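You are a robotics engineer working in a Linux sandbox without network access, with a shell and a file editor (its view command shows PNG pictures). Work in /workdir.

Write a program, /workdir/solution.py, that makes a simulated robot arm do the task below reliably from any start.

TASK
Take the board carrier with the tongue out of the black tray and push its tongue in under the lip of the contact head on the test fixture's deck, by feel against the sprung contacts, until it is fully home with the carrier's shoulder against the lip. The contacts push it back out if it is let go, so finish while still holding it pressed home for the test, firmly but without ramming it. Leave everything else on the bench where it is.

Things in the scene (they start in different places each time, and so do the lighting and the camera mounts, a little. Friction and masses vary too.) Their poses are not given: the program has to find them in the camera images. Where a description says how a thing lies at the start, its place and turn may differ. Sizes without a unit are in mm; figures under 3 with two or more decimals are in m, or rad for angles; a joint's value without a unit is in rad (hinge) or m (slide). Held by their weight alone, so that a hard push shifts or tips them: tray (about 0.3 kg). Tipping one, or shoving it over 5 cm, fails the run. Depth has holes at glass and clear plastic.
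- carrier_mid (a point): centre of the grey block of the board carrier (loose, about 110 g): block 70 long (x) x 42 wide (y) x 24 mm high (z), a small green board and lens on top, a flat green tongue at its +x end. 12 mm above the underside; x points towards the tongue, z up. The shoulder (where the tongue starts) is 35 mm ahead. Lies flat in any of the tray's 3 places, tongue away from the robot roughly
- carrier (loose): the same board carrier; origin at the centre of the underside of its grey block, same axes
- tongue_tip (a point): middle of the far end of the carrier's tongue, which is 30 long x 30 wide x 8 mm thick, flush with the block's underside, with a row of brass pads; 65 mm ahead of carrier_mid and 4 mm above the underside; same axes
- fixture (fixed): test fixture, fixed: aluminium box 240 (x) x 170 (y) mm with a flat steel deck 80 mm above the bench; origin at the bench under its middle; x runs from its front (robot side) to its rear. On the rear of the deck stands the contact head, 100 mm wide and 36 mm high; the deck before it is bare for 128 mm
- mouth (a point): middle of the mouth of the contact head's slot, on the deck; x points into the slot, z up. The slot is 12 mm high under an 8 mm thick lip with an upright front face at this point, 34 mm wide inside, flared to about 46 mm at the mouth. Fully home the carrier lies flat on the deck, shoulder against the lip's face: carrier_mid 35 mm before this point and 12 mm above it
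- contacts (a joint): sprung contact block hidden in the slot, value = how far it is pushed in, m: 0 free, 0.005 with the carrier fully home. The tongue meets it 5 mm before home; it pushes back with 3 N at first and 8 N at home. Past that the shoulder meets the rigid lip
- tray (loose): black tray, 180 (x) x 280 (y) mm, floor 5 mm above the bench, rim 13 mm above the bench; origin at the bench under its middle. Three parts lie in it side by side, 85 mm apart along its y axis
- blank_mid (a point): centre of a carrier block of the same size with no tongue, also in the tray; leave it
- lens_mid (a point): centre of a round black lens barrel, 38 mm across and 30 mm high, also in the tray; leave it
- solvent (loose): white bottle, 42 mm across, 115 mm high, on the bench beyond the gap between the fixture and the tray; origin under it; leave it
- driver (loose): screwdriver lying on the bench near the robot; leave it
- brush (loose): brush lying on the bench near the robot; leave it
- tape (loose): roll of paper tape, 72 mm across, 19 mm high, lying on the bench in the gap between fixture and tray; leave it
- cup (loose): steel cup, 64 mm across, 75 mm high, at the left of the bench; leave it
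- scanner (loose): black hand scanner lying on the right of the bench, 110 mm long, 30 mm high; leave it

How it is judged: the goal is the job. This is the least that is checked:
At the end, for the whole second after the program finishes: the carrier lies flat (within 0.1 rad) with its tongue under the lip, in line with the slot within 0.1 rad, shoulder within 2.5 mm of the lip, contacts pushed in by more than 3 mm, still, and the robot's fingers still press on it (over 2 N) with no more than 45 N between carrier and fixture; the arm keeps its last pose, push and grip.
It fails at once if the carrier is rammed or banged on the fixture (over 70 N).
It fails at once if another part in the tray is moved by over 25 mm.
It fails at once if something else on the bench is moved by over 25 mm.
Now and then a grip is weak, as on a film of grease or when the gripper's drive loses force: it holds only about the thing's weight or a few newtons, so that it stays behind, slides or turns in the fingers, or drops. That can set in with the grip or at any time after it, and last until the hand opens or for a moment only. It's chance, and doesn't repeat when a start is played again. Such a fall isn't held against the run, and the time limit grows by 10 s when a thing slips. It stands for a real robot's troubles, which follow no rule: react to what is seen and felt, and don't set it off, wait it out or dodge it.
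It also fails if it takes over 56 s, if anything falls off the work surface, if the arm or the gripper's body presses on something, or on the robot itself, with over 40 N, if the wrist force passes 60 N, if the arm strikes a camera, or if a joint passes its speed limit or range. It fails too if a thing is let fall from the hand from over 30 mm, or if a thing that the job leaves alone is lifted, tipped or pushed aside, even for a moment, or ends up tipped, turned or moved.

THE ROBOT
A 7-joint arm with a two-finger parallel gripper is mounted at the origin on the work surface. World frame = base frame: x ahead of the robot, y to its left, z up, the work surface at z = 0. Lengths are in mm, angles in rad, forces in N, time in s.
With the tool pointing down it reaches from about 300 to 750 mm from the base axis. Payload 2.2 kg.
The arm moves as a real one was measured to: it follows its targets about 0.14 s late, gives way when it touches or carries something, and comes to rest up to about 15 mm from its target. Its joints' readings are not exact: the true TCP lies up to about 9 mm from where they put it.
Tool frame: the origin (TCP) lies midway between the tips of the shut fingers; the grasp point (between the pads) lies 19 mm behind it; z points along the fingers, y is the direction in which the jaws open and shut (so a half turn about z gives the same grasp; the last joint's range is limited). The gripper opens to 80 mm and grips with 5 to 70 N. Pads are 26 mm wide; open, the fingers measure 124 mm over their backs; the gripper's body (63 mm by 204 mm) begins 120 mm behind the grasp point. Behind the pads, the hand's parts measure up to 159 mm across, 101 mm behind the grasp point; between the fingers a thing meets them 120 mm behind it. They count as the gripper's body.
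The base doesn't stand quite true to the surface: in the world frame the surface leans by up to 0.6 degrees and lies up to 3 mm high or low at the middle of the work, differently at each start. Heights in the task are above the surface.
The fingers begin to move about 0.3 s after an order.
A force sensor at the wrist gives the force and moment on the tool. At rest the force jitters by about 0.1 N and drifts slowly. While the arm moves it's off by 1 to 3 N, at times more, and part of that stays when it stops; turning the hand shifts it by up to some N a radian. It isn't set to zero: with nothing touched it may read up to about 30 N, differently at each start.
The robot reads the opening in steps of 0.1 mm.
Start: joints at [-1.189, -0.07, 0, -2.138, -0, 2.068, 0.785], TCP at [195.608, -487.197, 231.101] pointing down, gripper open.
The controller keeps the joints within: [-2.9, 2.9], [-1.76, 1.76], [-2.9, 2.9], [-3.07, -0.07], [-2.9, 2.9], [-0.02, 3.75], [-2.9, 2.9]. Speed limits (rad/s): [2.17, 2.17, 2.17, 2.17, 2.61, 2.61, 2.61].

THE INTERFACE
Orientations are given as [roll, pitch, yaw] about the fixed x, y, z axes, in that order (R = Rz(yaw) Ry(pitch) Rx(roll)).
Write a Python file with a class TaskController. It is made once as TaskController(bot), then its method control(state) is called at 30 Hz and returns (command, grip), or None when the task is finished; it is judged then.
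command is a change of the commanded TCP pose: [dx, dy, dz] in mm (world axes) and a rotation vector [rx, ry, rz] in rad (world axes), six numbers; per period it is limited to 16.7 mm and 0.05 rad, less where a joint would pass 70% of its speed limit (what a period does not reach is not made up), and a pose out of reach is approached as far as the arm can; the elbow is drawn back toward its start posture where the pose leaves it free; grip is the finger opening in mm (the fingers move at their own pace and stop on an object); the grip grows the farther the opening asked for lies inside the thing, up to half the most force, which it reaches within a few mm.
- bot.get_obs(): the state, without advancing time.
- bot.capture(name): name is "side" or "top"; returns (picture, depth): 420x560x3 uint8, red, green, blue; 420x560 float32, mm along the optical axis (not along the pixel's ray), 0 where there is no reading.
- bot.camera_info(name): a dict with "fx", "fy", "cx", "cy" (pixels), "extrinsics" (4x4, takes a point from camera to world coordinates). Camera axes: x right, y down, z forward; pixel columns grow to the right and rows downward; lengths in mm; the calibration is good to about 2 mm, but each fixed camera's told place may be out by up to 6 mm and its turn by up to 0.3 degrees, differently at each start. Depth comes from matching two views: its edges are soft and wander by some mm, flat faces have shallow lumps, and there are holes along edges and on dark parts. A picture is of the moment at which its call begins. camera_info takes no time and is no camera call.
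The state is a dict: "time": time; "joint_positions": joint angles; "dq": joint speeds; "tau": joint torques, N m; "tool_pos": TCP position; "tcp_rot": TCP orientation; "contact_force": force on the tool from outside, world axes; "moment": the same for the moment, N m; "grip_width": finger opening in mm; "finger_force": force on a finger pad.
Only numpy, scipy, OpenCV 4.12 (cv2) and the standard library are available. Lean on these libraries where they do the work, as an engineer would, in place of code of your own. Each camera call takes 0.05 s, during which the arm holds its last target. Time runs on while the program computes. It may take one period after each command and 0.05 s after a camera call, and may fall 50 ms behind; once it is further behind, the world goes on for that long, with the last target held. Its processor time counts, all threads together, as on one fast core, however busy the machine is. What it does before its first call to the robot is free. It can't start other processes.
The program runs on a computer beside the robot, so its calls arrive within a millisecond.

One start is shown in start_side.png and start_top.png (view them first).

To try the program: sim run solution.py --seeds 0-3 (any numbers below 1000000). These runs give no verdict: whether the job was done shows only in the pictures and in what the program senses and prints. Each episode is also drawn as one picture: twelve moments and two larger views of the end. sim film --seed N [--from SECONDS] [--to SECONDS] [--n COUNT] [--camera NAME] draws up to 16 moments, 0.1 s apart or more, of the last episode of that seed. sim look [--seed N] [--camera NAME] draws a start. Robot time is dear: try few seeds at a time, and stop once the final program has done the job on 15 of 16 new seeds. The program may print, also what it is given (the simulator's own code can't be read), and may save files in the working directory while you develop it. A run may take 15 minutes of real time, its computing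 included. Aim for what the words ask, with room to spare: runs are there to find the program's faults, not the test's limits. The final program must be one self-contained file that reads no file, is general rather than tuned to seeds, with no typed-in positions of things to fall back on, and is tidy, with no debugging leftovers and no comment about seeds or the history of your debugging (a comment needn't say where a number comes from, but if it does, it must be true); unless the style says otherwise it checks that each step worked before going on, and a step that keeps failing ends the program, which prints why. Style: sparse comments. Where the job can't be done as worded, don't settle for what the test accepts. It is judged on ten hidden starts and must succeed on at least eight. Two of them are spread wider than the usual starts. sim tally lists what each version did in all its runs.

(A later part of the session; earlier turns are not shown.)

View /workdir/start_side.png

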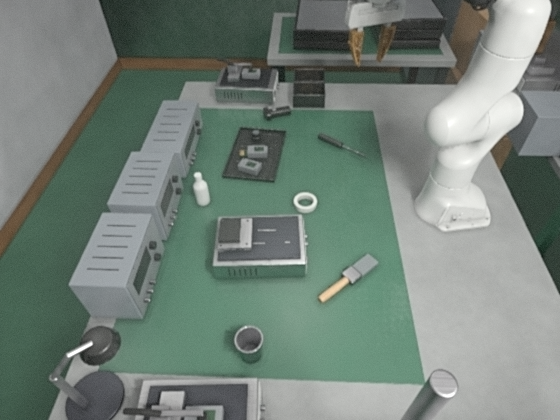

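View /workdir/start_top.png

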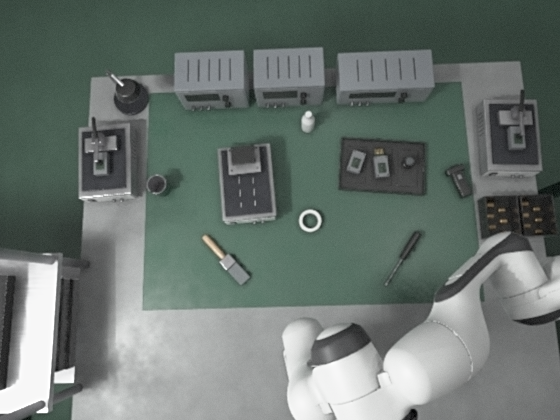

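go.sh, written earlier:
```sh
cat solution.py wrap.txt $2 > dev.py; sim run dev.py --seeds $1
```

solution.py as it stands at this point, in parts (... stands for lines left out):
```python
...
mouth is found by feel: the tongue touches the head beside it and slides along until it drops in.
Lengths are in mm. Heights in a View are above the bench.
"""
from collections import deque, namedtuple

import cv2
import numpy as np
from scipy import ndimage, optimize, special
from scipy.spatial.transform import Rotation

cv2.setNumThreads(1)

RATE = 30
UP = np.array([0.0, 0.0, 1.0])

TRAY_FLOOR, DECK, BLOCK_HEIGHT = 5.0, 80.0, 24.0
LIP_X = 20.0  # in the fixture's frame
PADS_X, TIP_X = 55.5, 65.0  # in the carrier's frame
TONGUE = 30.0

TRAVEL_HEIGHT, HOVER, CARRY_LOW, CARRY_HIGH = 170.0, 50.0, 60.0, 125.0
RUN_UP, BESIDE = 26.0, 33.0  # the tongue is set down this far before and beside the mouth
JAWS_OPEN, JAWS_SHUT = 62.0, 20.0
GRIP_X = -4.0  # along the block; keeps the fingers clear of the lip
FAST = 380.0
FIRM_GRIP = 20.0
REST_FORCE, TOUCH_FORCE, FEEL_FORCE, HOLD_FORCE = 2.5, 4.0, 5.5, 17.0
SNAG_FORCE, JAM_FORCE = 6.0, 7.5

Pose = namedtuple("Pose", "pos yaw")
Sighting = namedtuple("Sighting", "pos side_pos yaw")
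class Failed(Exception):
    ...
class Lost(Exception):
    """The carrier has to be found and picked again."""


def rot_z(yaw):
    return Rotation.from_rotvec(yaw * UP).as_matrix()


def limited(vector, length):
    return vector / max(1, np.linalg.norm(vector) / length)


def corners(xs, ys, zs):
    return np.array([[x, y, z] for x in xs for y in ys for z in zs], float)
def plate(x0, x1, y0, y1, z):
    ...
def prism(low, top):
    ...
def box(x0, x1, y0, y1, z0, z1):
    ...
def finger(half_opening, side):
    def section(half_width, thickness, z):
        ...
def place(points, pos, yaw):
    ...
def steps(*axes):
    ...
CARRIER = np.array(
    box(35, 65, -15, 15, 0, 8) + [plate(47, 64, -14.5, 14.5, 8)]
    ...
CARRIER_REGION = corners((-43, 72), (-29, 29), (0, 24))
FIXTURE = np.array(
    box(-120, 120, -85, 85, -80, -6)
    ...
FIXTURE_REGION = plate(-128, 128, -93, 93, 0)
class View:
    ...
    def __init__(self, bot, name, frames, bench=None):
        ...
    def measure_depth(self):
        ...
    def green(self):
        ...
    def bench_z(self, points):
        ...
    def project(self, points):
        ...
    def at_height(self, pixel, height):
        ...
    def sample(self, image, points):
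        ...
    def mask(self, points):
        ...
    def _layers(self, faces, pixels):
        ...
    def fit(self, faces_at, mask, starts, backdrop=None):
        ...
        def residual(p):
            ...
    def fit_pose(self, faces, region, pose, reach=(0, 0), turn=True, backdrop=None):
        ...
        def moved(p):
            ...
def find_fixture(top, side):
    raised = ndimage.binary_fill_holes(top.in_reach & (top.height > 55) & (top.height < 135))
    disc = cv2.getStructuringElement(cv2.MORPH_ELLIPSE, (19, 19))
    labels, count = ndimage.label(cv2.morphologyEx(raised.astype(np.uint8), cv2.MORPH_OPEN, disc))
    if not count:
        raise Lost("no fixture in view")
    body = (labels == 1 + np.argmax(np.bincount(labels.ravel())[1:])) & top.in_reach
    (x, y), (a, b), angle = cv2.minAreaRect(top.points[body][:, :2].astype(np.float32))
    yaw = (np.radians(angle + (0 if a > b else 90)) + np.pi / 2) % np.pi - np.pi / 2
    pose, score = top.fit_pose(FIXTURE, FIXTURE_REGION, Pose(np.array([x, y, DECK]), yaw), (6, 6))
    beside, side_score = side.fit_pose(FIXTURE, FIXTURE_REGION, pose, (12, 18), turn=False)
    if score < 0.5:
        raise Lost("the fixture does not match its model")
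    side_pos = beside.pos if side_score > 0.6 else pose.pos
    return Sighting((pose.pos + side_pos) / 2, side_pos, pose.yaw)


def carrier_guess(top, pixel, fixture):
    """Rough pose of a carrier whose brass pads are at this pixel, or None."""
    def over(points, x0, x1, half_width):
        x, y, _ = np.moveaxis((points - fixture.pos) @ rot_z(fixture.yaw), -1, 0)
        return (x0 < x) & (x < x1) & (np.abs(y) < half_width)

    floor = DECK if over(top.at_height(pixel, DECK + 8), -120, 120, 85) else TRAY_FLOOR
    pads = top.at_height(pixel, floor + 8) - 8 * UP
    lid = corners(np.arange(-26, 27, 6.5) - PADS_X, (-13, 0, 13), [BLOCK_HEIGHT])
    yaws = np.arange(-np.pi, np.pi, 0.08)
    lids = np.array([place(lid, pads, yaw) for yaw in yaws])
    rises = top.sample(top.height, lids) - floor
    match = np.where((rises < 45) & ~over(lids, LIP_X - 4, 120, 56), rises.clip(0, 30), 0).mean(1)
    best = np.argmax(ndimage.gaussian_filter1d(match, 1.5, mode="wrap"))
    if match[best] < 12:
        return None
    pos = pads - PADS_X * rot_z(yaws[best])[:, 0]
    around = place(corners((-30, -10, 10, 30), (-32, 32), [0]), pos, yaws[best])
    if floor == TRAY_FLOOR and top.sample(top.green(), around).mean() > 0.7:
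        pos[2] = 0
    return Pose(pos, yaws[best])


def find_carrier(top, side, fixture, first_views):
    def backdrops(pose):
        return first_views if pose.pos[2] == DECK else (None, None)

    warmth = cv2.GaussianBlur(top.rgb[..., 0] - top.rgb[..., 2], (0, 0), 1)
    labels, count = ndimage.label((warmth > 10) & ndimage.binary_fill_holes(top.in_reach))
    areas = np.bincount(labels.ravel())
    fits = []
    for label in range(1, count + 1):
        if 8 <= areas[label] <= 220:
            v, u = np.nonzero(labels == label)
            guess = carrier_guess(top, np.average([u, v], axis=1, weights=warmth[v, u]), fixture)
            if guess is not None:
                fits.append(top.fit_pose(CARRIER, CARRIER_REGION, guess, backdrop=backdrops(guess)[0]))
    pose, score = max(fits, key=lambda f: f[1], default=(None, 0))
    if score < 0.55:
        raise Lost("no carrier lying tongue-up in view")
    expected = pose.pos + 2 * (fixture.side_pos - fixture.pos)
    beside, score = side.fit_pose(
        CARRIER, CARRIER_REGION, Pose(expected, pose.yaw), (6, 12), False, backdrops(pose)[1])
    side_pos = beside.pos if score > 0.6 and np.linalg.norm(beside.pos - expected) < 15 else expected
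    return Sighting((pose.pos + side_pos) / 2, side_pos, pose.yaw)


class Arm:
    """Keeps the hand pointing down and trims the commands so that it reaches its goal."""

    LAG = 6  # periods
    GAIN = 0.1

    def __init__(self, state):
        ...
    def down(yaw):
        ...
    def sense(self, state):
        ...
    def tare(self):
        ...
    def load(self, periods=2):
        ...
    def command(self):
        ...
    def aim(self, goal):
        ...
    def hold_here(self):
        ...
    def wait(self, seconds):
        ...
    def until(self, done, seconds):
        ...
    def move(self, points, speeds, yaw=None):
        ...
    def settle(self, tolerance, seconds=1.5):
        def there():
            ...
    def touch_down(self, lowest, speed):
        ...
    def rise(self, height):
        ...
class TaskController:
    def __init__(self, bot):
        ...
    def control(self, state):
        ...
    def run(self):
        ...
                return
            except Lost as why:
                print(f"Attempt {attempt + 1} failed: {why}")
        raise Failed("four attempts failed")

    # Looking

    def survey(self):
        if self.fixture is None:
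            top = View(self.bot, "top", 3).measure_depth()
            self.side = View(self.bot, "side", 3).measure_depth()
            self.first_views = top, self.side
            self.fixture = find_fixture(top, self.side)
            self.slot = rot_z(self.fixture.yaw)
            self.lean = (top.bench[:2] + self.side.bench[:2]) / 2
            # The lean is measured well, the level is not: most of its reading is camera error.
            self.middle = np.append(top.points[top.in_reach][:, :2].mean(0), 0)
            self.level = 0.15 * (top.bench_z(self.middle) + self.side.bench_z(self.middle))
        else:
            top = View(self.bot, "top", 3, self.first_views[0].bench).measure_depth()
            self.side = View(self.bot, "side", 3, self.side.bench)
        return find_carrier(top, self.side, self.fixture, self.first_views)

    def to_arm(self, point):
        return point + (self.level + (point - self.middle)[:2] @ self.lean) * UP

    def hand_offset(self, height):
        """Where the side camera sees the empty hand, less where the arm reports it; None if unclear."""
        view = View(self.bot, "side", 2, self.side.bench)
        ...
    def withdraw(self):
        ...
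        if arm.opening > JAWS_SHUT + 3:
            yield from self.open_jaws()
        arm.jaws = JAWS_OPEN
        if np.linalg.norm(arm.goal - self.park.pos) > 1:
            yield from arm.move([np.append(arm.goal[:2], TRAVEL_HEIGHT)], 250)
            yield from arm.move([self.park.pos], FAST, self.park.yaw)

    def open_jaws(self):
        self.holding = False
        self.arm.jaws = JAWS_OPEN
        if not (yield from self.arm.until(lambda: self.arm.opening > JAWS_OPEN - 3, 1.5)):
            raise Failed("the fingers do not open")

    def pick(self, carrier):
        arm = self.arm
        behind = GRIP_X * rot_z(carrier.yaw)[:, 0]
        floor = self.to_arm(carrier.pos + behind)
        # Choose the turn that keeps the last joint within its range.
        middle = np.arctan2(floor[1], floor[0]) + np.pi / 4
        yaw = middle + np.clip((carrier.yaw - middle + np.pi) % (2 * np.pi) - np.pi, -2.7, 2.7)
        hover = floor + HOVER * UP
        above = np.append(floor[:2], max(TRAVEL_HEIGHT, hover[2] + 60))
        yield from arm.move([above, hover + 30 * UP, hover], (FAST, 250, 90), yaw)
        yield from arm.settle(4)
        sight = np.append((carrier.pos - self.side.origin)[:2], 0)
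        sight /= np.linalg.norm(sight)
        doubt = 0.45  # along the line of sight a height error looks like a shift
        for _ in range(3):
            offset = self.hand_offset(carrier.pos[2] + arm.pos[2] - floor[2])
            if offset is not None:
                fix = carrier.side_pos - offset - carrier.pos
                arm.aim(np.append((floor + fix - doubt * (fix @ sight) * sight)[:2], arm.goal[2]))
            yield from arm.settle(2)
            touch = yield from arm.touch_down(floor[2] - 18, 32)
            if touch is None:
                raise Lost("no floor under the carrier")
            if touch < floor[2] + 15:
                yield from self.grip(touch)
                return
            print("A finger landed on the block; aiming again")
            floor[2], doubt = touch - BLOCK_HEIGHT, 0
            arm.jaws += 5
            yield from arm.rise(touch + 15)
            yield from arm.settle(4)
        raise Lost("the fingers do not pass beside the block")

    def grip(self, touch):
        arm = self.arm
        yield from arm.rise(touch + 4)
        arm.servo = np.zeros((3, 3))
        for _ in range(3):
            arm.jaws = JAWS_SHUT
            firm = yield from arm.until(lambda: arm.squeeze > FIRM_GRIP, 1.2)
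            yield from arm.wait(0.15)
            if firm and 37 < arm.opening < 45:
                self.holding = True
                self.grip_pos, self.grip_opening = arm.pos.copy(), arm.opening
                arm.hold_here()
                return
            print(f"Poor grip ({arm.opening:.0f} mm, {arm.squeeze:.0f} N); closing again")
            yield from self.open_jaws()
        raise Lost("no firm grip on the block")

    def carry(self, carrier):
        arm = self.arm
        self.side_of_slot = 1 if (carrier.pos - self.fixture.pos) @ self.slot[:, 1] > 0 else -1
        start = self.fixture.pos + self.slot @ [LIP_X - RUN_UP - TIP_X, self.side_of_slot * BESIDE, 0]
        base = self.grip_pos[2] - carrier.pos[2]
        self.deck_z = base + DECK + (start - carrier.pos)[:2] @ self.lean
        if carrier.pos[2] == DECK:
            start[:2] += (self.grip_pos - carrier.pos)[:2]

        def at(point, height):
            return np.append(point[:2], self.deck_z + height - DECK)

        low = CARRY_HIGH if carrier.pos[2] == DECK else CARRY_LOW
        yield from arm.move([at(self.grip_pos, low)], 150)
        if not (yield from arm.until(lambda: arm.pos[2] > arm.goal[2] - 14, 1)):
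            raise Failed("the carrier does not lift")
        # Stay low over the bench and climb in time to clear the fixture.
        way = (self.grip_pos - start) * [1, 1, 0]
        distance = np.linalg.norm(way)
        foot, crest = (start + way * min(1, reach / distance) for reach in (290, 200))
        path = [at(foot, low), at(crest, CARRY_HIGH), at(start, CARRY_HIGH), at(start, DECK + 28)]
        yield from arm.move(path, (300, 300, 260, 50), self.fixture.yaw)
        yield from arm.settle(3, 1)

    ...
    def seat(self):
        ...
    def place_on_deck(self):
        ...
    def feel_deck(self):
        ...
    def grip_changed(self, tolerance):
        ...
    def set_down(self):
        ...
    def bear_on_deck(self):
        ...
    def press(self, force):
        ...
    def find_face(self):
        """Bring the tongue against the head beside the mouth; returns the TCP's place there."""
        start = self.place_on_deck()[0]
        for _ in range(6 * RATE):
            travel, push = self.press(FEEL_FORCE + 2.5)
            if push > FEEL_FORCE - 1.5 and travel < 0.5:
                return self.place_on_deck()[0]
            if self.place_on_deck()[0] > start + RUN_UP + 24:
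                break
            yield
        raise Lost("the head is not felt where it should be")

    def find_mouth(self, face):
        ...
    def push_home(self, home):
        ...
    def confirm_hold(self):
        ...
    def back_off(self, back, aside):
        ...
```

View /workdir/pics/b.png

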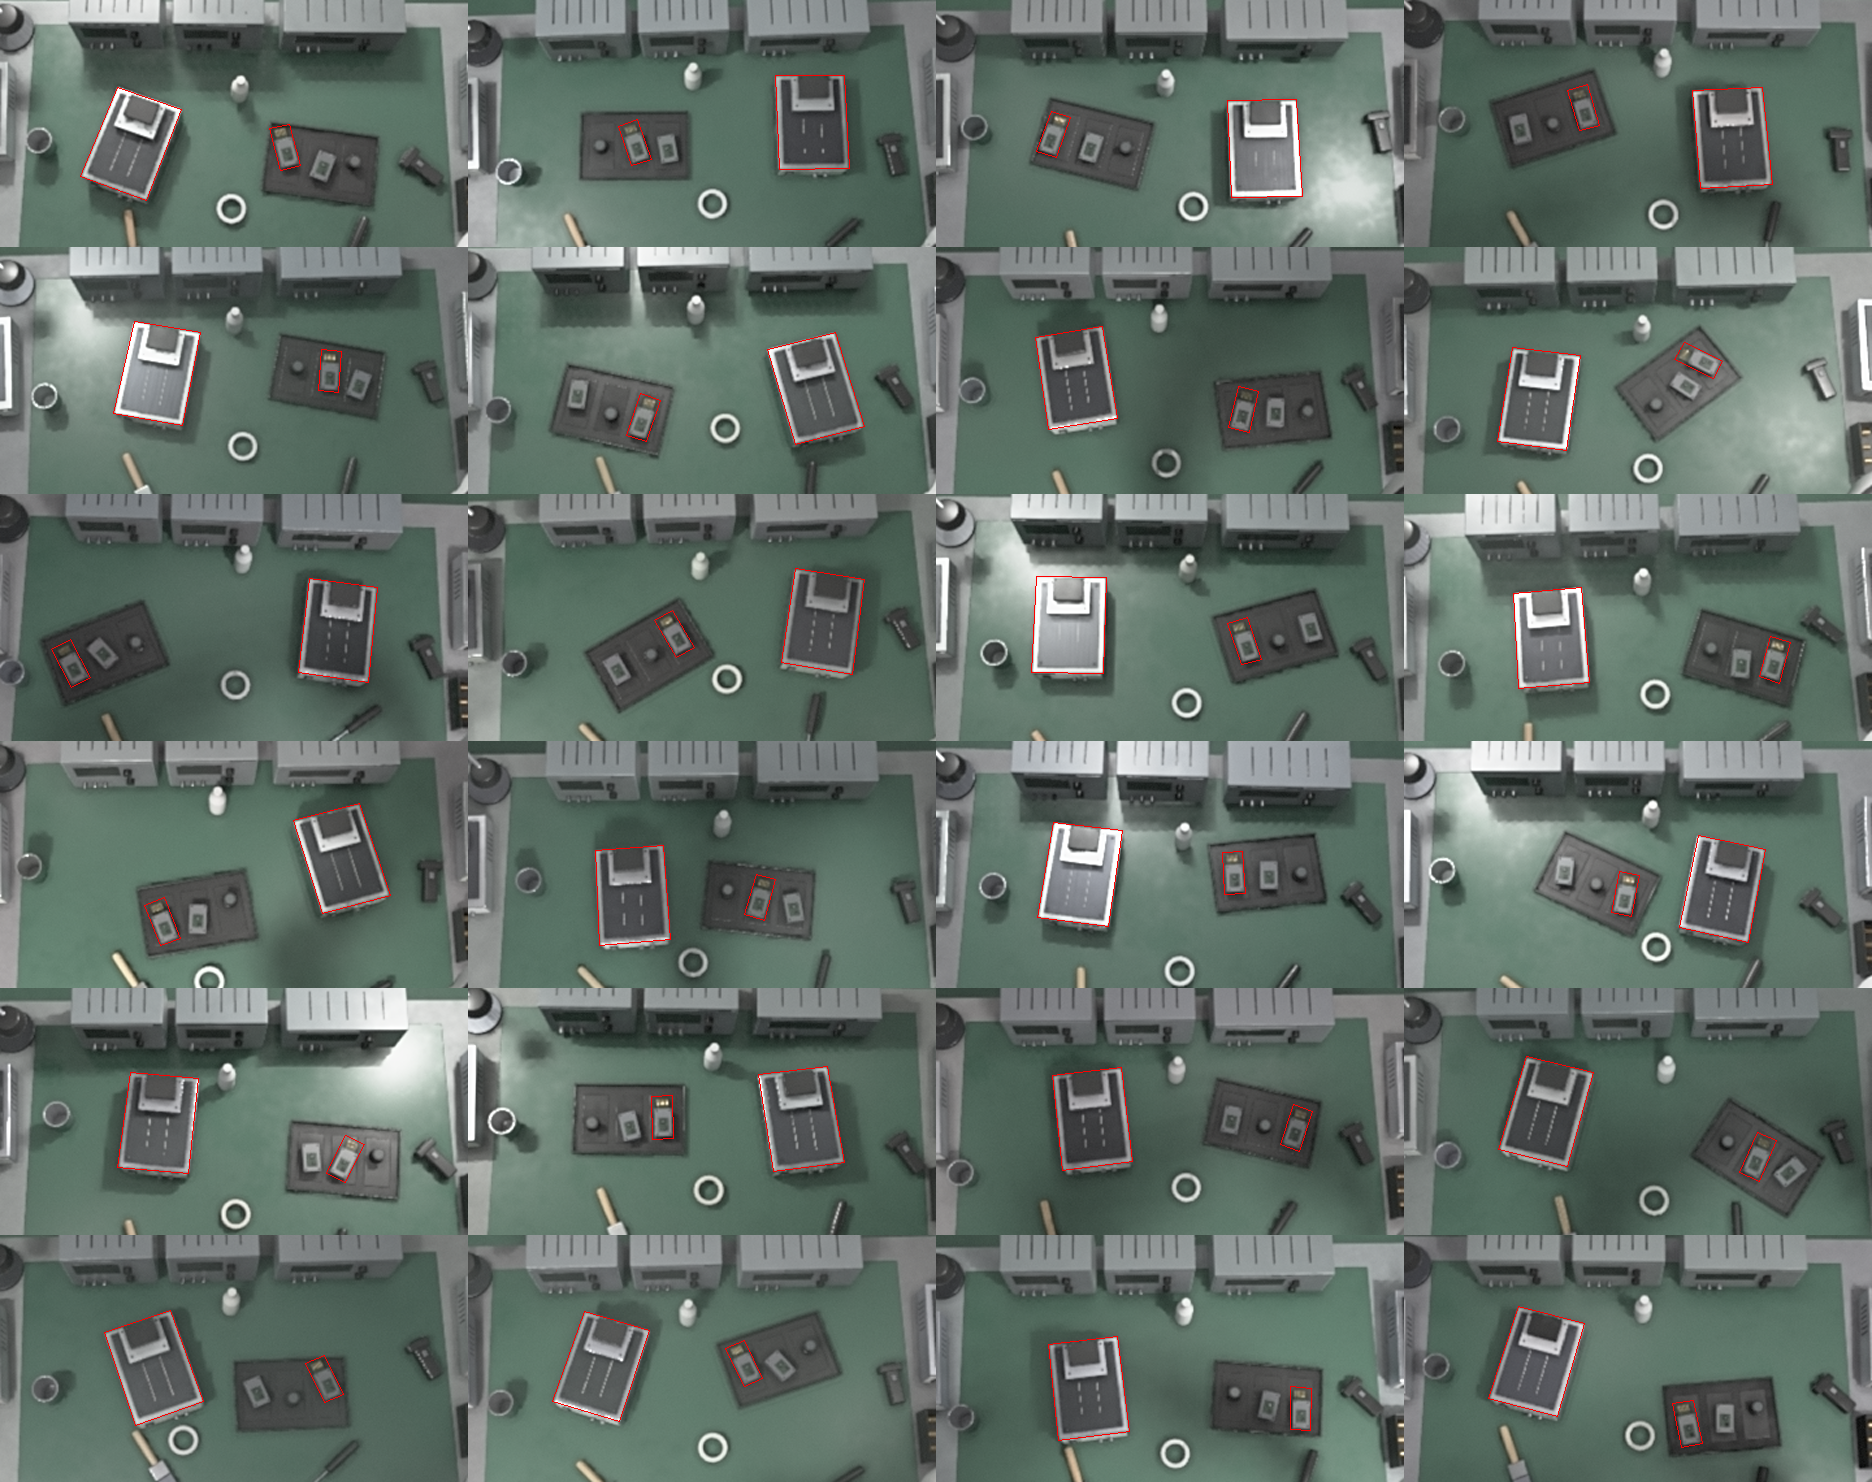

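```bash
cd /workdir; cat > rp6.py <<'E'
import pickle,glob,numpy as np,cv2,solution as S
from scipy import ndimage as ni
class Bot:
    def __init__(s,d):s.d=d;s.k=0
    def get_obs(s):return s.d['st']
    def capture(s,n):s.k+=1;return s.d[n][s.k%len(s.d[n])]
    def camera_info(s,n):return s.d[n+'_i']
T=[]
for f in sorted(glob.glob('data/cap*.pkl'))+sorted(glob.glob('old/cap*.pkl')):
    c=S.TaskController(Bot(pickle.load(open(f,'rb'))));k=c.survey();V=c.first_views[0];p=2*k.pos-k.side_pos
    X,Y=np.meshgrid(np.arange(75,-60,-1.),np.arange(110,-110,-1.),indexing='ij')
    P=S.place(np.dstack([X,Y,0*X+24]),p,k.yaw);uv=V.project(P).astype('f4')
    im=cv2.remap(V.rgb,uv[...,0],uv[...,1],cv2.INTER_CUBIC)*1.5;h=V.sample(V.height,P)-5
    w=cv2.GaussianBlur(V.rgb[..., 0] - V.rgb[..., 2], (0, 0), 1);u,v=V.project(S.place(np.array([55.,0,8]),p,k.yaw)).round().astype(int)
    o=(h>14)&(abs(Y)>32)&(abs(X+4)<19)
    print(f[-10:],'warm %.0f area %d'%(w[v-2:v+3,u-2:u+3].max(),(w[v-9:v+10,u-9:u+10]>10).sum()),'D',[abs(Y[o&(Y*s>0)]).min() if (o&(Y*s>0)).any() else 99 for s in(1,-1)])
    im=np.ascontiguousarray(im.clip(0,255).astype('u1'));cs,_=cv2.findContours((h>14).astype('u1'),cv2.RETR_LIST,1);cv2.drawContours(im,cs,-1,(0,120,255))
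    for s in(1,-1):cv2.rectangle(im,(110-s*31,66),(110-s*47,92),(255,0,0))
    T.append(cv2.resize(im,None,fx=1.4,fy=1.4))
T+=[T[0]*0]*(-len(T)%6)
cv2.imwrite('pics/b.png',np.vstack([np.hstack(T[i:i+6]) for i in range(0,len(T),6)])[...,::-1])
E
OPENBLAS_NUM_THREADS=1 python3 rp6.py
```

View /workdir/pics/b.png

```text
176126.pkl warm 29 area 72 D [99, np.float64(76.0)]
179148.pkl warm 24 area 53 D [np.float64(75.0), np.float64(58.0)]
181678.pkl warm 38 area 78 D [99, np.float64(78.0)]
182111.pkl warm 20 area 50 D [np.float64(65.0), 99]
183101.pkl warm 31 area 65 D [np.float64(67.0), np.float64(52.0)]
187517.pkl warm 29 area 73 D [np.float64(56.0), 99]
188885.pkl warm 16 area 38 D [99, np.float64(62.0)]
190152.pkl warm 24 area 57 D [np.float64(57.0), 99]
190197.pkl warm 19 area 42 D [99, np.float64(56.0)]
192889.pkl warm 32 area 72 D [np.float64(59.0), 99]
193392.pkl warm 26 area 63 D [99, np.float64(67.0)]
194290.pkl warm 36 area 79 D [np.float64(57.0), 99]
194846.pkl warm 31 area 83 D [99, np.float64(56.0)]
195190.pkl warm 20 area 44 D [np.float64(69.0), np.float64(58.0)]
196257.pkl warm 30 area 64 D [99, np.float64(66.0)]
204350.pkl warm 41 area 87 D [np.float64(62.0), 99]
207340.pkl warm 32 area 79 D [np.float64(52.0), 99]
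210328.pkl warm 41 area 87 D [np.float64(52.0), 99]
211045.pkl warm 20 area 51 D [np.float64(58.0), 99]
215001.pkl warm 17 area 39 D [np.float64(67.0), np.float64(52.0)]
215330.pkl warm 26 area 49 D [np.float64(74.0), 99]
215851.pkl warm 31 area 69 D [99, np.float64(55.0)]
220996.pkl warm 30 area 74 D [np.float64(59.0), 99]
221113.pkl warm 28 area 71 D [99, np.float64(66.0)]
d/cap0.pkl warm 31 area 71 D [np.float64(63.0), np.float64(83.0)]
d/cap1.pkl warm 30 area 69 D [np.float64(84.0), 99]
170889.pkl warm 30 area 67 D [np.float64(64.0), np.float64(73.0)]
189699.pkl warm 34 area 76 D [np.float64(66.0), 99]
190489.pkl warm 19 area 46 D [np.float64(59.0), 99]
190805.pkl warm 40 area 82 D [np.float64(78.0), np.float64(78.0)]
191061.pkl warm 25 area 60 D [99, np.float64(64.0)]
201034.pkl warm 21 area 50 D [99, 99]
217849.pkl warm 22 area 50 D [np.float64(49.0), 99]
228308.pkl warm 14 area 24 D [99, 99]
```

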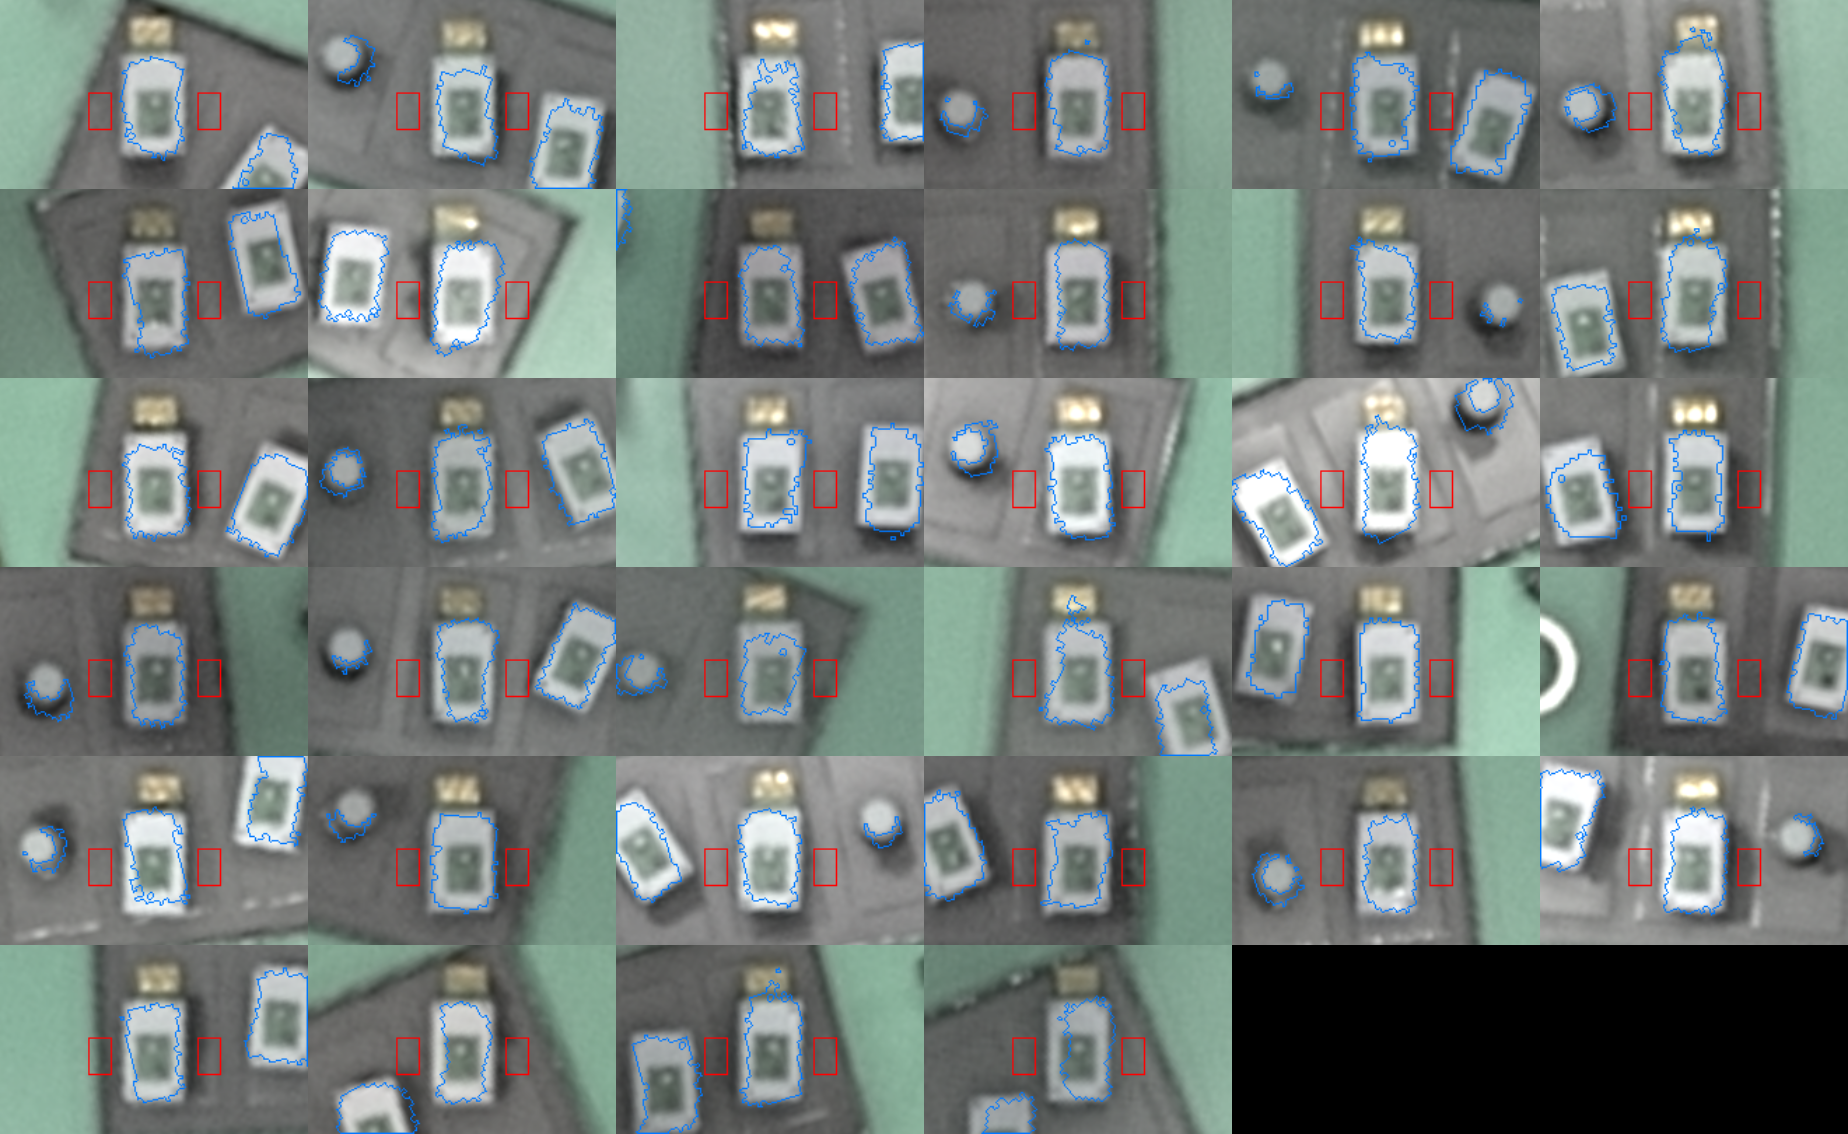

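```bash
cd /workdir; python3 - <<'E'
s=open('solution.py').read()
def rep(a,b):
    global s
    assert s.count(a)==1,a
    s=s.replace(a,b)
def cut(a,b,new=''):
    global s
    i=s.index(a);j=s.index(b,i) if b else len(s)
    s=s[:i]+new+s[j:]
rep("pose, (12, 18), turn=False)","pose, (18, 24), turn=False)")
rep("rises.clip(0, 30), 0)","rises.clip(0, 18), 0)")
rep("if match[best] < 12:","if match[best] < 9:")
cut("    warmth = cv2.Gauss","    expected = pose",'''    warmth = cv2.GaussianBlur(top.rgb[..., 0] - top.rgb[..., 2], (0, 0), 1)
    brass = cv2.morphologyEx(warmth, cv2.MORPH_TOPHAT, np.ones((17, 17), np.uint8))
    labels, count = ndimage.label((brass > 7) & (warmth > 4) & ndimage.binary_fill_holes(top.in_reach))
    areas = np.bincount(labels.ravel())
    fits = []
    for label in range(1, count + 1):
        if not 12 <= areas[label] <= 220:
            continue
        v, u = np.nonzero(labels == label)
        pixel = np.average([u, v], axis=1, weights=brass[v, u])
        guess = carrier_guess(top, pixel, fixture)
        if guess is not None:
            pose, score = top.fit_pose(CARRIER, CARRIER_REGION, guess, backdrop=backdrops(guess)[0])
            if np.linalg.norm(top.project(place(np.array([PADS_X, 0, 8]), *pose)) - pixel) < 3:
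                fits.append((pose, score))
    pose, score = max(fits, key=lambda f: f[1], default=(None, 0))
    if score < 0.68:
        raise Lost("no carrier lying face up in view")
''')
rep("class Arm:",'''def finger_places(top, carrier):
    """Distance of the left and right pad from the carrier's middle that keeps clear of its neighbours."""
    seen_from_top = 2 * carrier.pos - carrier.side_pos
    ys = np.arange(34, 66, 2.0)
    places = []
    for side in (1, -1):
        strip = corners(GRIP_X + np.arange(-20, 21, 4), side * ys, [BLOCK_HEIGHT])
        heights = top.sample(top.height, place(strip, seen_from_top, carrier.yaw)).reshape(-1, len(ys))
        blocked = (heights > carrier.pos[2] + 14).sum(0) >= 2
        room = ys[np.argmax(blocked)] if blocked.any() else ys[-1]
        places.append(BLOCK_HALF_WIDTH + np.clip(0.45 * (room - BLOCK_HALF_WIDTH - FINGER_THICKNESS), 6, 12))
    return places


class Arm:''')
rep("TRAY_FLOOR, DECK, BLOCK_HEIGHT = 5.0, 80.0, 24.0","TRAY_FLOOR, DECK = 5.0, 80.0\nBLOCK_HEIGHT, BLOCK_HALF_WIDTH = 24.0, 21.0\nFINGER_THICKNESS = 16.0  # level with the block's top")
rep("170.0, 50.0, 60.0, 125.0","170.0, 52.0, 60.0, 132.0")
rep("RUN_UP, BESIDE = 26.0, 33.0","RUN_UP, BESIDE = 29.0, 33.0")
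cut("    def survey(self):","    def to_arm",'''    def survey(self):
        if self.fixture is None:
            self.top, self.side = (View(self.bot, name, 3).measure_depth() for name in ("top", "side"))
            self.first_views = self.top, self.side
            self.fixture = find_fixture(self.top, self.side)
            self.slot = rot_z(self.fixture.yaw)
            self.lean = (self.top.bench[:2] + self.side.bench[:2]) / 2
            # The bench's lean is measured well, its level is not: most of that reading is camera error.
            self.middle = np.append(self.top.points[self.top.in_reach][:, :2].mean(0), 0)
            self.level = 0.15 * (self.top.bench_z(self.middle) + self.side.bench_z(self.middle))
        else:
            self.top = View(self.bot, "top", 3, self.top.bench).measure_depth()
            self.side = View(self.bot, "side", 3, self.side.bench)
        return find_carrier(self.top, self.side, self.fixture, self.first_views)

''')
cut("    def pick(self, carrier):","    def grip(self",'''    def pick(self, carrier):
        arm = self.arm
        left, right = finger_places(self.top, carrier)
        arm.jaws = left + right
        floor = self.to_arm(place(np.array([GRIP_X, (left - right) / 2, 0]), carrier.pos, carrier.yaw))
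        sight = np.append((carrier.pos - self.side.origin)[:2], 0)
        sight /= np.linalg.norm(sight)
        # Turn the way that keeps the last joint within its range.
        mid_range = np.arctan2(floor[1], floor[0]) + np.pi / 4
        yaw = mid_range + np.clip(wrap(carrier.yaw - mid_range, 2 * np.pi), -2.7, 2.7)
        # Seen along the jaws, one finger hides the other.
        skew = wrap(yaw + np.pi / 2 - np.arctan2(sight[1], sight[0]), np.pi)
        towards = np.sign(skew) if abs(yaw - mid_range) < 2.2 else np.sign(mid_range - yaw)
        look_yaw = yaw + towards * max(0.45 - abs(skew), 0)

        hover = floor + HOVER * UP
        above = np.append(floor[:2], max(TRAVEL_HEIGHT, hover[2] + 60))
        yield from arm.move([above, hover + 30 * UP, hover], (FAST, 250, 90), look_yaw)
        doubt = 0.4  # along the line of sight a height error looks like a shift
        for _ in range(3):
            yield from arm.settle(5)
            offset = self.hand_offset(carrier.pos[2] + arm.pos[2] - floor[2])
            fix = np.zeros(3) if offset is None else carrier.side_pos - offset - carrier.pos
            hover = floor + HOVER * UP + fix - doubt * (fix @ sight) * sight
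            yield from arm.move([hover], 100, yaw)
            yield from arm.settle(2)
            touch = yield from arm.touch_down(floor[2] - 18, 32)
            if touch is None:
                raise Lost("no floor under the carrier")
            if touch < floor[2] + 15:
                return (yield from self.grip(touch))
            print("A finger landed on the block; aiming again")
            floor[2], doubt = touch - BLOCK_HEIGHT, 0
            yield from arm.rise(touch + 15)
            arm.jaws += 4
            yield from arm.move([np.append(hover[:2], floor[2] + HOVER)], 100, look_yaw)
        raise Lost("the fingers do not pass beside the block")

''')
rep("def limited(","""def wrap(angle, period):
    return (angle + period / 2) % period - period / 2


def limited(""")
rep("yaw = (np.radians(angle + (0 if a > b else 90)) + np.pi / 2) % np.pi - np.pi / 2","yaw = wrap(np.radians(angle + (0 if a > b else 90)), np.pi)")
rep("""        arm.servo = np.zeros((3, 3))
        for _ in range(3):""","""        arm.servo, opening = np.zeros((3, 3)), arm.jaws
        for _ in range(3):""")
rep("""closing again")
            yield from self.open_jaws()""","""closing again")
            yield from self.open_jaws(opening)""")
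rep("""    def open_jaws(self):
        self.holding = False
        self.arm.jaws = JAWS_OPEN
        if not (yield from self.arm.until(lambda: self.arm.opening > JAWS_OPEN - 3, 1.5)):""","""    def open_jaws(self, opening=JAWS_OPEN):
        self.holding = False
        self.arm.jaws = opening
        if not (yield from self.arm.until(lambda: self.arm.opening > opening - 3, 1.5)):""")
rep("JAWS_OPEN, JAWS_SHUT = 62.0","JAWS_OPEN, JAWS_SHUT = 56.0")
cut("        low = CARRY_HIGH if","        path = [",'''        # Stay low over the bench, where the way is free, and climb in time to clear the fixture.
        way = (self.grip_pos - start) * [1, 1, 0]
        foot, crest = (start + limited(way, reach) for reach in (300, 200))
        tall = self.top.points[self.top.in_reach & (self.top.height > CARRY_LOW - 12)]
        gaps = spatial.distance.cdist(np.linspace(self.grip_pos, crest, 20)[:, :2], tall[:, :2])
        low = CARRY_LOW if (gaps < 95).sum() < 20 else CARRY_HIGH
        yield from arm.move([at(self.grip_pos, low)], 150)
        if not (yield from arm.until(lambda: arm.pos[2] > arm.goal[2] - 14, 1)):
            raise Failed("the carrier does not lift")
''')
rep("optimize, special","optimize, spatial, special")
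rep("""            travel, push = self.press(FEEL_FORCE + 2.5)
            if push > FEEL_FORCE - 1.5 and travel < 0.5:""","""            travel, push = self.press(FEEL_FORCE + 3.5)
            if push > FEEL_FORCE and travel < 0.5:""")
open('solution.py','w').write(s)
E
cat > t3.py <<'E'
import pickle,glob,time,numpy as np,solution as S
np.set_printoptions(precision=1,suppress=True,linewidth=200)
class Bot:
    def __init__(s,d):s.d=d;s.k=0
    def get_obs(s):return s.d['st']
    def capture(s,n):s.k+=1;return s.d[n][s.k%len(s.d[n])]
    def camera_info(s,n):return s.d[n+'_i']
ofit=S.View.fit_pose;sc=[]
def fit(*a,**k):
    r=ofit(*a,**k);sc.append(round(float(r[1]),2));return r
S.View.fit_pose=fit
for f in sorted(glob.glob('data/cap*.pkl'))+sorted(glob.glob('old/cap*.pkl')):
    c=S.TaskController(Bot(pickle.load(open(f,'rb'))));t=time.time();sc.clear();k=c.survey();F=c.fixture
    print(2*(F.side_pos-F.pos),k.pos,round(k.yaw,2),np.array(S.finger_places(c.top,k)),sc,round(time.time()-t,2))
E
OPENBLAS_NUM_THREADS=1 python3 t3.py; sh go.sh 100-107 | grep -v "^seed.*drawn"
```

```text
[-3.3 -6.3  0. ] [ 528.2 -121.4    5. ] 0.25 [33. 33.] [0.79, 0.79, 0.87, 0.86] 1.05
[3.4 1.6 0. ] [558.8 178.1   5. ] 0.3 [33.  31.4] [0.89, 0.79, 0.89, 0.93] 0.77
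[16.5  0.4  0. ] [578.1 323.2   5. ] -0.31 [33. 33.] [0.83, 0.79, 0.88, 0.77] 0.74
[0.9 4.8 0. ] [621.5 159.3   5. ] 0.3 [33. 33.] [0.91, 0.72, 0.88, 0.9] 0.69
[5.6 0.6 0. ] [ 574.7 -235.8    5. ] -0.12 [33.  29.6] [0.82, 0.84, 0.92, 0.9] 0.79
[ 3.5 -0.2  0. ] [461.8 157.5   5. ] -0.33 [30.5 33. ] [0.83, 0.81, 0.88, 0.91] 0.61
[-2.  11.9  0. ] [ 489.3 -192.6    5. ] -0.26 [33.  32.2] [0.92, 0.87, 0.97, 0.92] 0.73
[-1.7 -9.4  0. ] [ 640.7 -183.5    5. ] 1.06 [30.5 33. ] [0.89, 0.79, 0.91, 0.88] 0.92
[ 0.5 22.2  0. ] [464.  392.8   5. ] 0.53 [33.  30.5] [0.92, 0.84, 0.95, 0.88] 0.79
[6.1 4.  0. ] [544.5  90.3   5. ] 0.49 [31.4 33. ] [0.89, 0.8, 0.91, 0.91] 0.75
[-12.   -6.1   0. ] [ 538.3 -163.     5. ] 0.29 [33. 33.] [0.74, 0.82, 0.92, 0.93] 1.29
[11.1 13.9  0. ] [ 497.4 -340.2    5. ] -0.35 [31.4 33. ] [0.8, 0.79, 0.92, 0.78] 0.91
[-4.3  2.3  0. ] [430.8 183.    5. ] 0.36 [33.  30.5] [0.89, 0.82, 0.9, 0.93] 0.66
[-0.9  1.   0. ] [ 528.3 -114.1    5. ] -0.29 [33.  32.2] [0.88, 0.86, 0.92, 0.93] 0.86
[5.1 8.3 0. ] [ 602.5 -138.1    5. ] 0.06 [33. 33.] [0.78, 0.86, 0.9, 0.91] 0.86
[-5.4 -8.6  0. ] [525.5  35.    5. ] -0.19 [32.2 33. ] [0.86, 0.77, 0.87, 0.89] 0.67
[ 3.2 -3.2  0. ] [ 491.6 -251.7    5. ] -0.49 [28.6 33. ] [0.8, 0.63, 0.81, 0.85] 0.99
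[4.  1.7 0. ] [564.9 111.3   5. ] 0.05 [29.6 33. ] [0.8, 0.75, 0.83, 0.89] 0.69
[3.  9.1 0. ] [ 560.5 -320.4    5. ] -0.37 [31.4 33. ] [0.91, 0.87, 0.93, 0.83] 0.7
[1.3 6.3 0. ] [ 475.4 -250.2    5. ] -0.44 [33.  29.6] [0.95, 0.88, 0.92, 0.91] 0.82
[0.9 2.4 0. ] [ 524.1 -221.4    5. ] 0.37 [33. 33.] [0.89, 0.79, 0.91, 0.76] 0.78
[4.7 5.7 0. ] [ 586.9 -130.5    5. ] 0.4 [33.  30.5] [0.91, 0.87, 0.93, 0.91] 0.86
[5.8 9.8 0. ] [ 476.8 -330.6    5. ] -0.08 [31.4 33. ] [0.86, 0.67, 0.88, 0.82] 0.95
[-1.   4.5  0. ] [ 425.  -120.6    5. ] 0.19 [33. 33.] [0.9, 0.73, 0.88, 0.86] 0.91
[  6.  -15.1   0. ] [464.7 348.7   5. ] -0.26 [33. 33.] [0.86, 0.76, 0.96, 0.96] 0.61
[-5.3  0.9  0. ] [ 558.  -267.4    5. ] 0.08 [33. 33.] [0.89, 0.91, 0.94, 0.88] 0.81
[2.  5.6 0. ] [451.6 232.8   5. ] -0.13 [33. 33.] [0.84, 0.8, 0.85, 0.9] 0.53
[-0.7  7.4  0. ] [ 560.2 -233.5    5. ] -0.19 [33. 33.] [0.81, 0.86, 0.9, 0.78] 0.77
[5.4 5.4 0. ] [ 540.4 -267.3    5. ] -0.3 [32.2 33. ] [0.93, 0.87, 0.92, 0.63, 0.91] 1.01
[0.3 4.9 0. ] [488.5 202.8   5. ] -0.37 [33. 33.] [0.83, 0.8, 0.83, 0.92] 0.65
[4.5 2.8 0. ] [570.9 285.    5. ] -0.25 [33. 33.] [0.9, 0.84, 0.93, 0.95] 0.68
[-0.9 -0.5  0. ] [618.4  81.    5. ] -0.56 [33. 33.] [0.9, 0.76, 0.93, 0.82] 0.47
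[-3.7  0.2  0. ] [ 562.6 -321.     5. ] -0.27 [27.8 33. ] [0.93, 0.85, 0.94, 0.77] 0.83
[2.9 7.5 0. ] [ 533.7 -220.2    5. ] -0.7 [33. 33.] [0.93, 0.86, 0.91, 0.57] 1.01
seed 100: ran (23.92 s, 0.59 s of it while the program computed)
  peaks (forces smoothed over 0.04 s; joint_speed as a share of its limit): {'wrist_N': 17.36, 'joint_speed': 0.35}
  printed:
      t=0.0 fixture [587.5 232.4  80. ] -0.32 carrier [ 586.9 -130.5    5. ] 0.4
      t=3.8 hand [-0.1 -3.7  0. ] 0.78
      t=14.3 sag 1.1 dw 0.0
      t=16.7 face after [31.6 -0.2] side -1
      t=19.1 mouth after [ 3.8 29.5]
      t=22.6 end: past home 0.8, lateral from entry 5.2
    Done: the carrier is held pressed home
      END 21585 t=22.6 F [-17.    1.    3.6] tilt [ 1.4 12.5  1.8] w 39.895 sq 35
seed 101: ran (25.14 s, 0.54 s of it while the program computed)
  peaks (forces smoothed over 0.04 s; joint_speed as a share of its limit): {'wrist_N': 17.8, 'joint_speed': 0.4}
  printed:
      t=0.0 fixture [ 549.1 -193.5   80. ] 0.07 carrier [621.5 159.3   5. ] 0.3
      t=4.4 hand [-1.  -0.9  0. ] 0.96
      t=15.0 sag -0.3 dw 0.0
      t=17.2 face after [26.9 -0.1] side 1
      t=20.3 mouth after [  3.8 -34.2]
      t=23.8 end: past home -0.3, lateral from entry 5.6
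    Done: the carrier is held pressed home
      END 18211 t=23.8 F [-17.5  -1.9   4.9] tilt [ 0.2 13.6  0.3] w 39.895 sq 35
seed 102: ran (23.68 s, 0.62 s of it while the program computed)
  peaks (forces smoothed over 0.04 s; joint_speed as a share of its limit): {'wrist_N': 16.99, 'joint_speed': 0.44}
  printed:
      t=0.0 fixture [542.6 235.1  80. ] -0.14 carrier [ 640.7 -183.5    5. ] 1.06
      t=4.3 hand [  2.9 -12.5   0. ] 0.94
      t=14.3 sag 0.4 dw 0.0
      t=16.9 face after [33.8 -1.4] side -1
      t=18.8 mouth after [ 3.4 25. ]
      t=22.4 end: past home 0.7, lateral from entry 5.7
    Done: the carrier is held pressed home
      END 19015 t=22.4 F [-17.    2.    3.8] tilt [-0.4 12.8  0.3] w 39.895 sq 35
seed 103: ran (25.98 s, 0.48 s of it while the program computed)
  peaks (forces smoothed over 0.04 s; joint_speed as a share of its limit): {'wrist_N': 17.24, 'joint_speed': 0.35}
  printed:
      t=0.0 fixture [ 586.  -248.4   80. ] 0.25 carrier [430.8 183.    5. ] 0.36
      t=4.2 hand [-10.6   5.    0. ] 0.92
      t=14.9 sag 3.5 dw 0.0
      t=17.3 face after [27.2  0.8] side 1
      t=21.0 mouth after [  4.1 -46.5]
      t=24.7 end: past home -0.5, lateral from entry 6.1
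    Done: the carrier is held pressed home
      END 19484 t=24.7 F [-16.9  -2.4   3.4] tilt [-2.1 12.2 -1.2] w 39.895 sq 35
seed 104: ran (23.12 s, 0.42 s of it while the program computed)
  peaks (forces smoothed over 0.04 s; joint_speed as a share of its limit): {'wrist_N': 17.93, 'joint_speed': 0.34}
  printed:
      t=0.0 fixture [581.9 250.1  80. ] -0.26 carrier [ 425.  -120.6    5. ] 0.19
      t=3.4 hand [-7.7  0.   0. ] 0.92
      t=13.6 sag 2.4 dw 0.0
      t=16.6 face after [39.4 -1.5] side -1
      t=18.1 mouth after [ 2.9 20.1]
      t=21.8 end: past home 0.9, lateral from entry 5.7
    Done: the carrier is held pressed home
      END 22111 t=21.8 F [-17.1   1.4   3.6] tilt [ 1.7 12.6  0. ] w 39.895 sq 35
seed 105: ran (23.48 s, 0.42 s of it while the program computed)
  peaks (forces smoothed over 0.04 s; joint_speed as a share of its limit): {'wrist_N': 17.68, 'joint_speed': 0.33}
  printed:
      t=0.0 fixture [575.  272.7  80. ] -0.0 carrier [ 538.3 -163.     5. ] 0.29
      t=3.5 hand [-6.2  1.4  0. ] 0.90
      t=14.6 sag 0.3 dw 0.0
      t=17.0 face after [29.6 -0.1] side -1
      t=18.6 mouth after [ 3.6 19.6]
      t=22.2 end: past home 0.6, lateral from entry 4.8
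    Done: the carrier is held pressed home
      END 19339 t=22.2 F [-17.2  -0.1   3.9] tilt [-2.1 14.2  1.2] w 39.895 sq 35
seed 106: ran (25.21 s, 0.68 s of it while the program computed)
  peaks (forces smoothed over 0.04 s; joint_speed as a share of its limit): {'wrist_N': 17.59, 'joint_speed': 0.37}
  printed:
      t=0.0 fixture [ 597.3 -262.5   80. ] -0.03 carrier [558.8 178.2   5. ] 0.3
      t=4.5 hand [-1.6  9.   0. ] 0.92
      t=15.8 sag 0.2 dw 0.0
      t=18.1 face after [23.9 -0.3] side 1
      t=20.4 mouth after [  3.9 -29.2]
      t=23.9 end: past home 0.3, lateral from entry 5.4
    Done: the carrier is held pressed home
      END 17914 t=23.9 F [-17.4  -1.3   4.1] tilt [ 1.4 14.5  0.4] w 39.895 sq 35
seed 107: ran (23.72 s, 0.62 s of it while the program computed)
  peaks (forces smoothed over 0.04 s; joint_speed as a share of its limit): {'wrist_N': 17.87, 'joint_speed': 0.24}
  printed:
      t=0.0 fixture [575.3 226.3  80. ] 0.16 carrier [ 489.3 -192.6    5. ] -0.26
      t=3.6 hand [3.4 2.4 0. ] 0.88
      t=14.5 sag 2.4 dw -0.1
      t=16.7 face after [25.2 -1.3] side -1
      t=18.5 mouth after [ 3.8 25. ]
      t=22.4 end: past home 0.9, lateral from entry 4.5
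    Done: the carrier is held pressed home
      END 18888 t=22.4 F [-17.7   0.6   4.9] tilt [-4.2 14.1  0.8] w 39.895 sq 35
8 run
```

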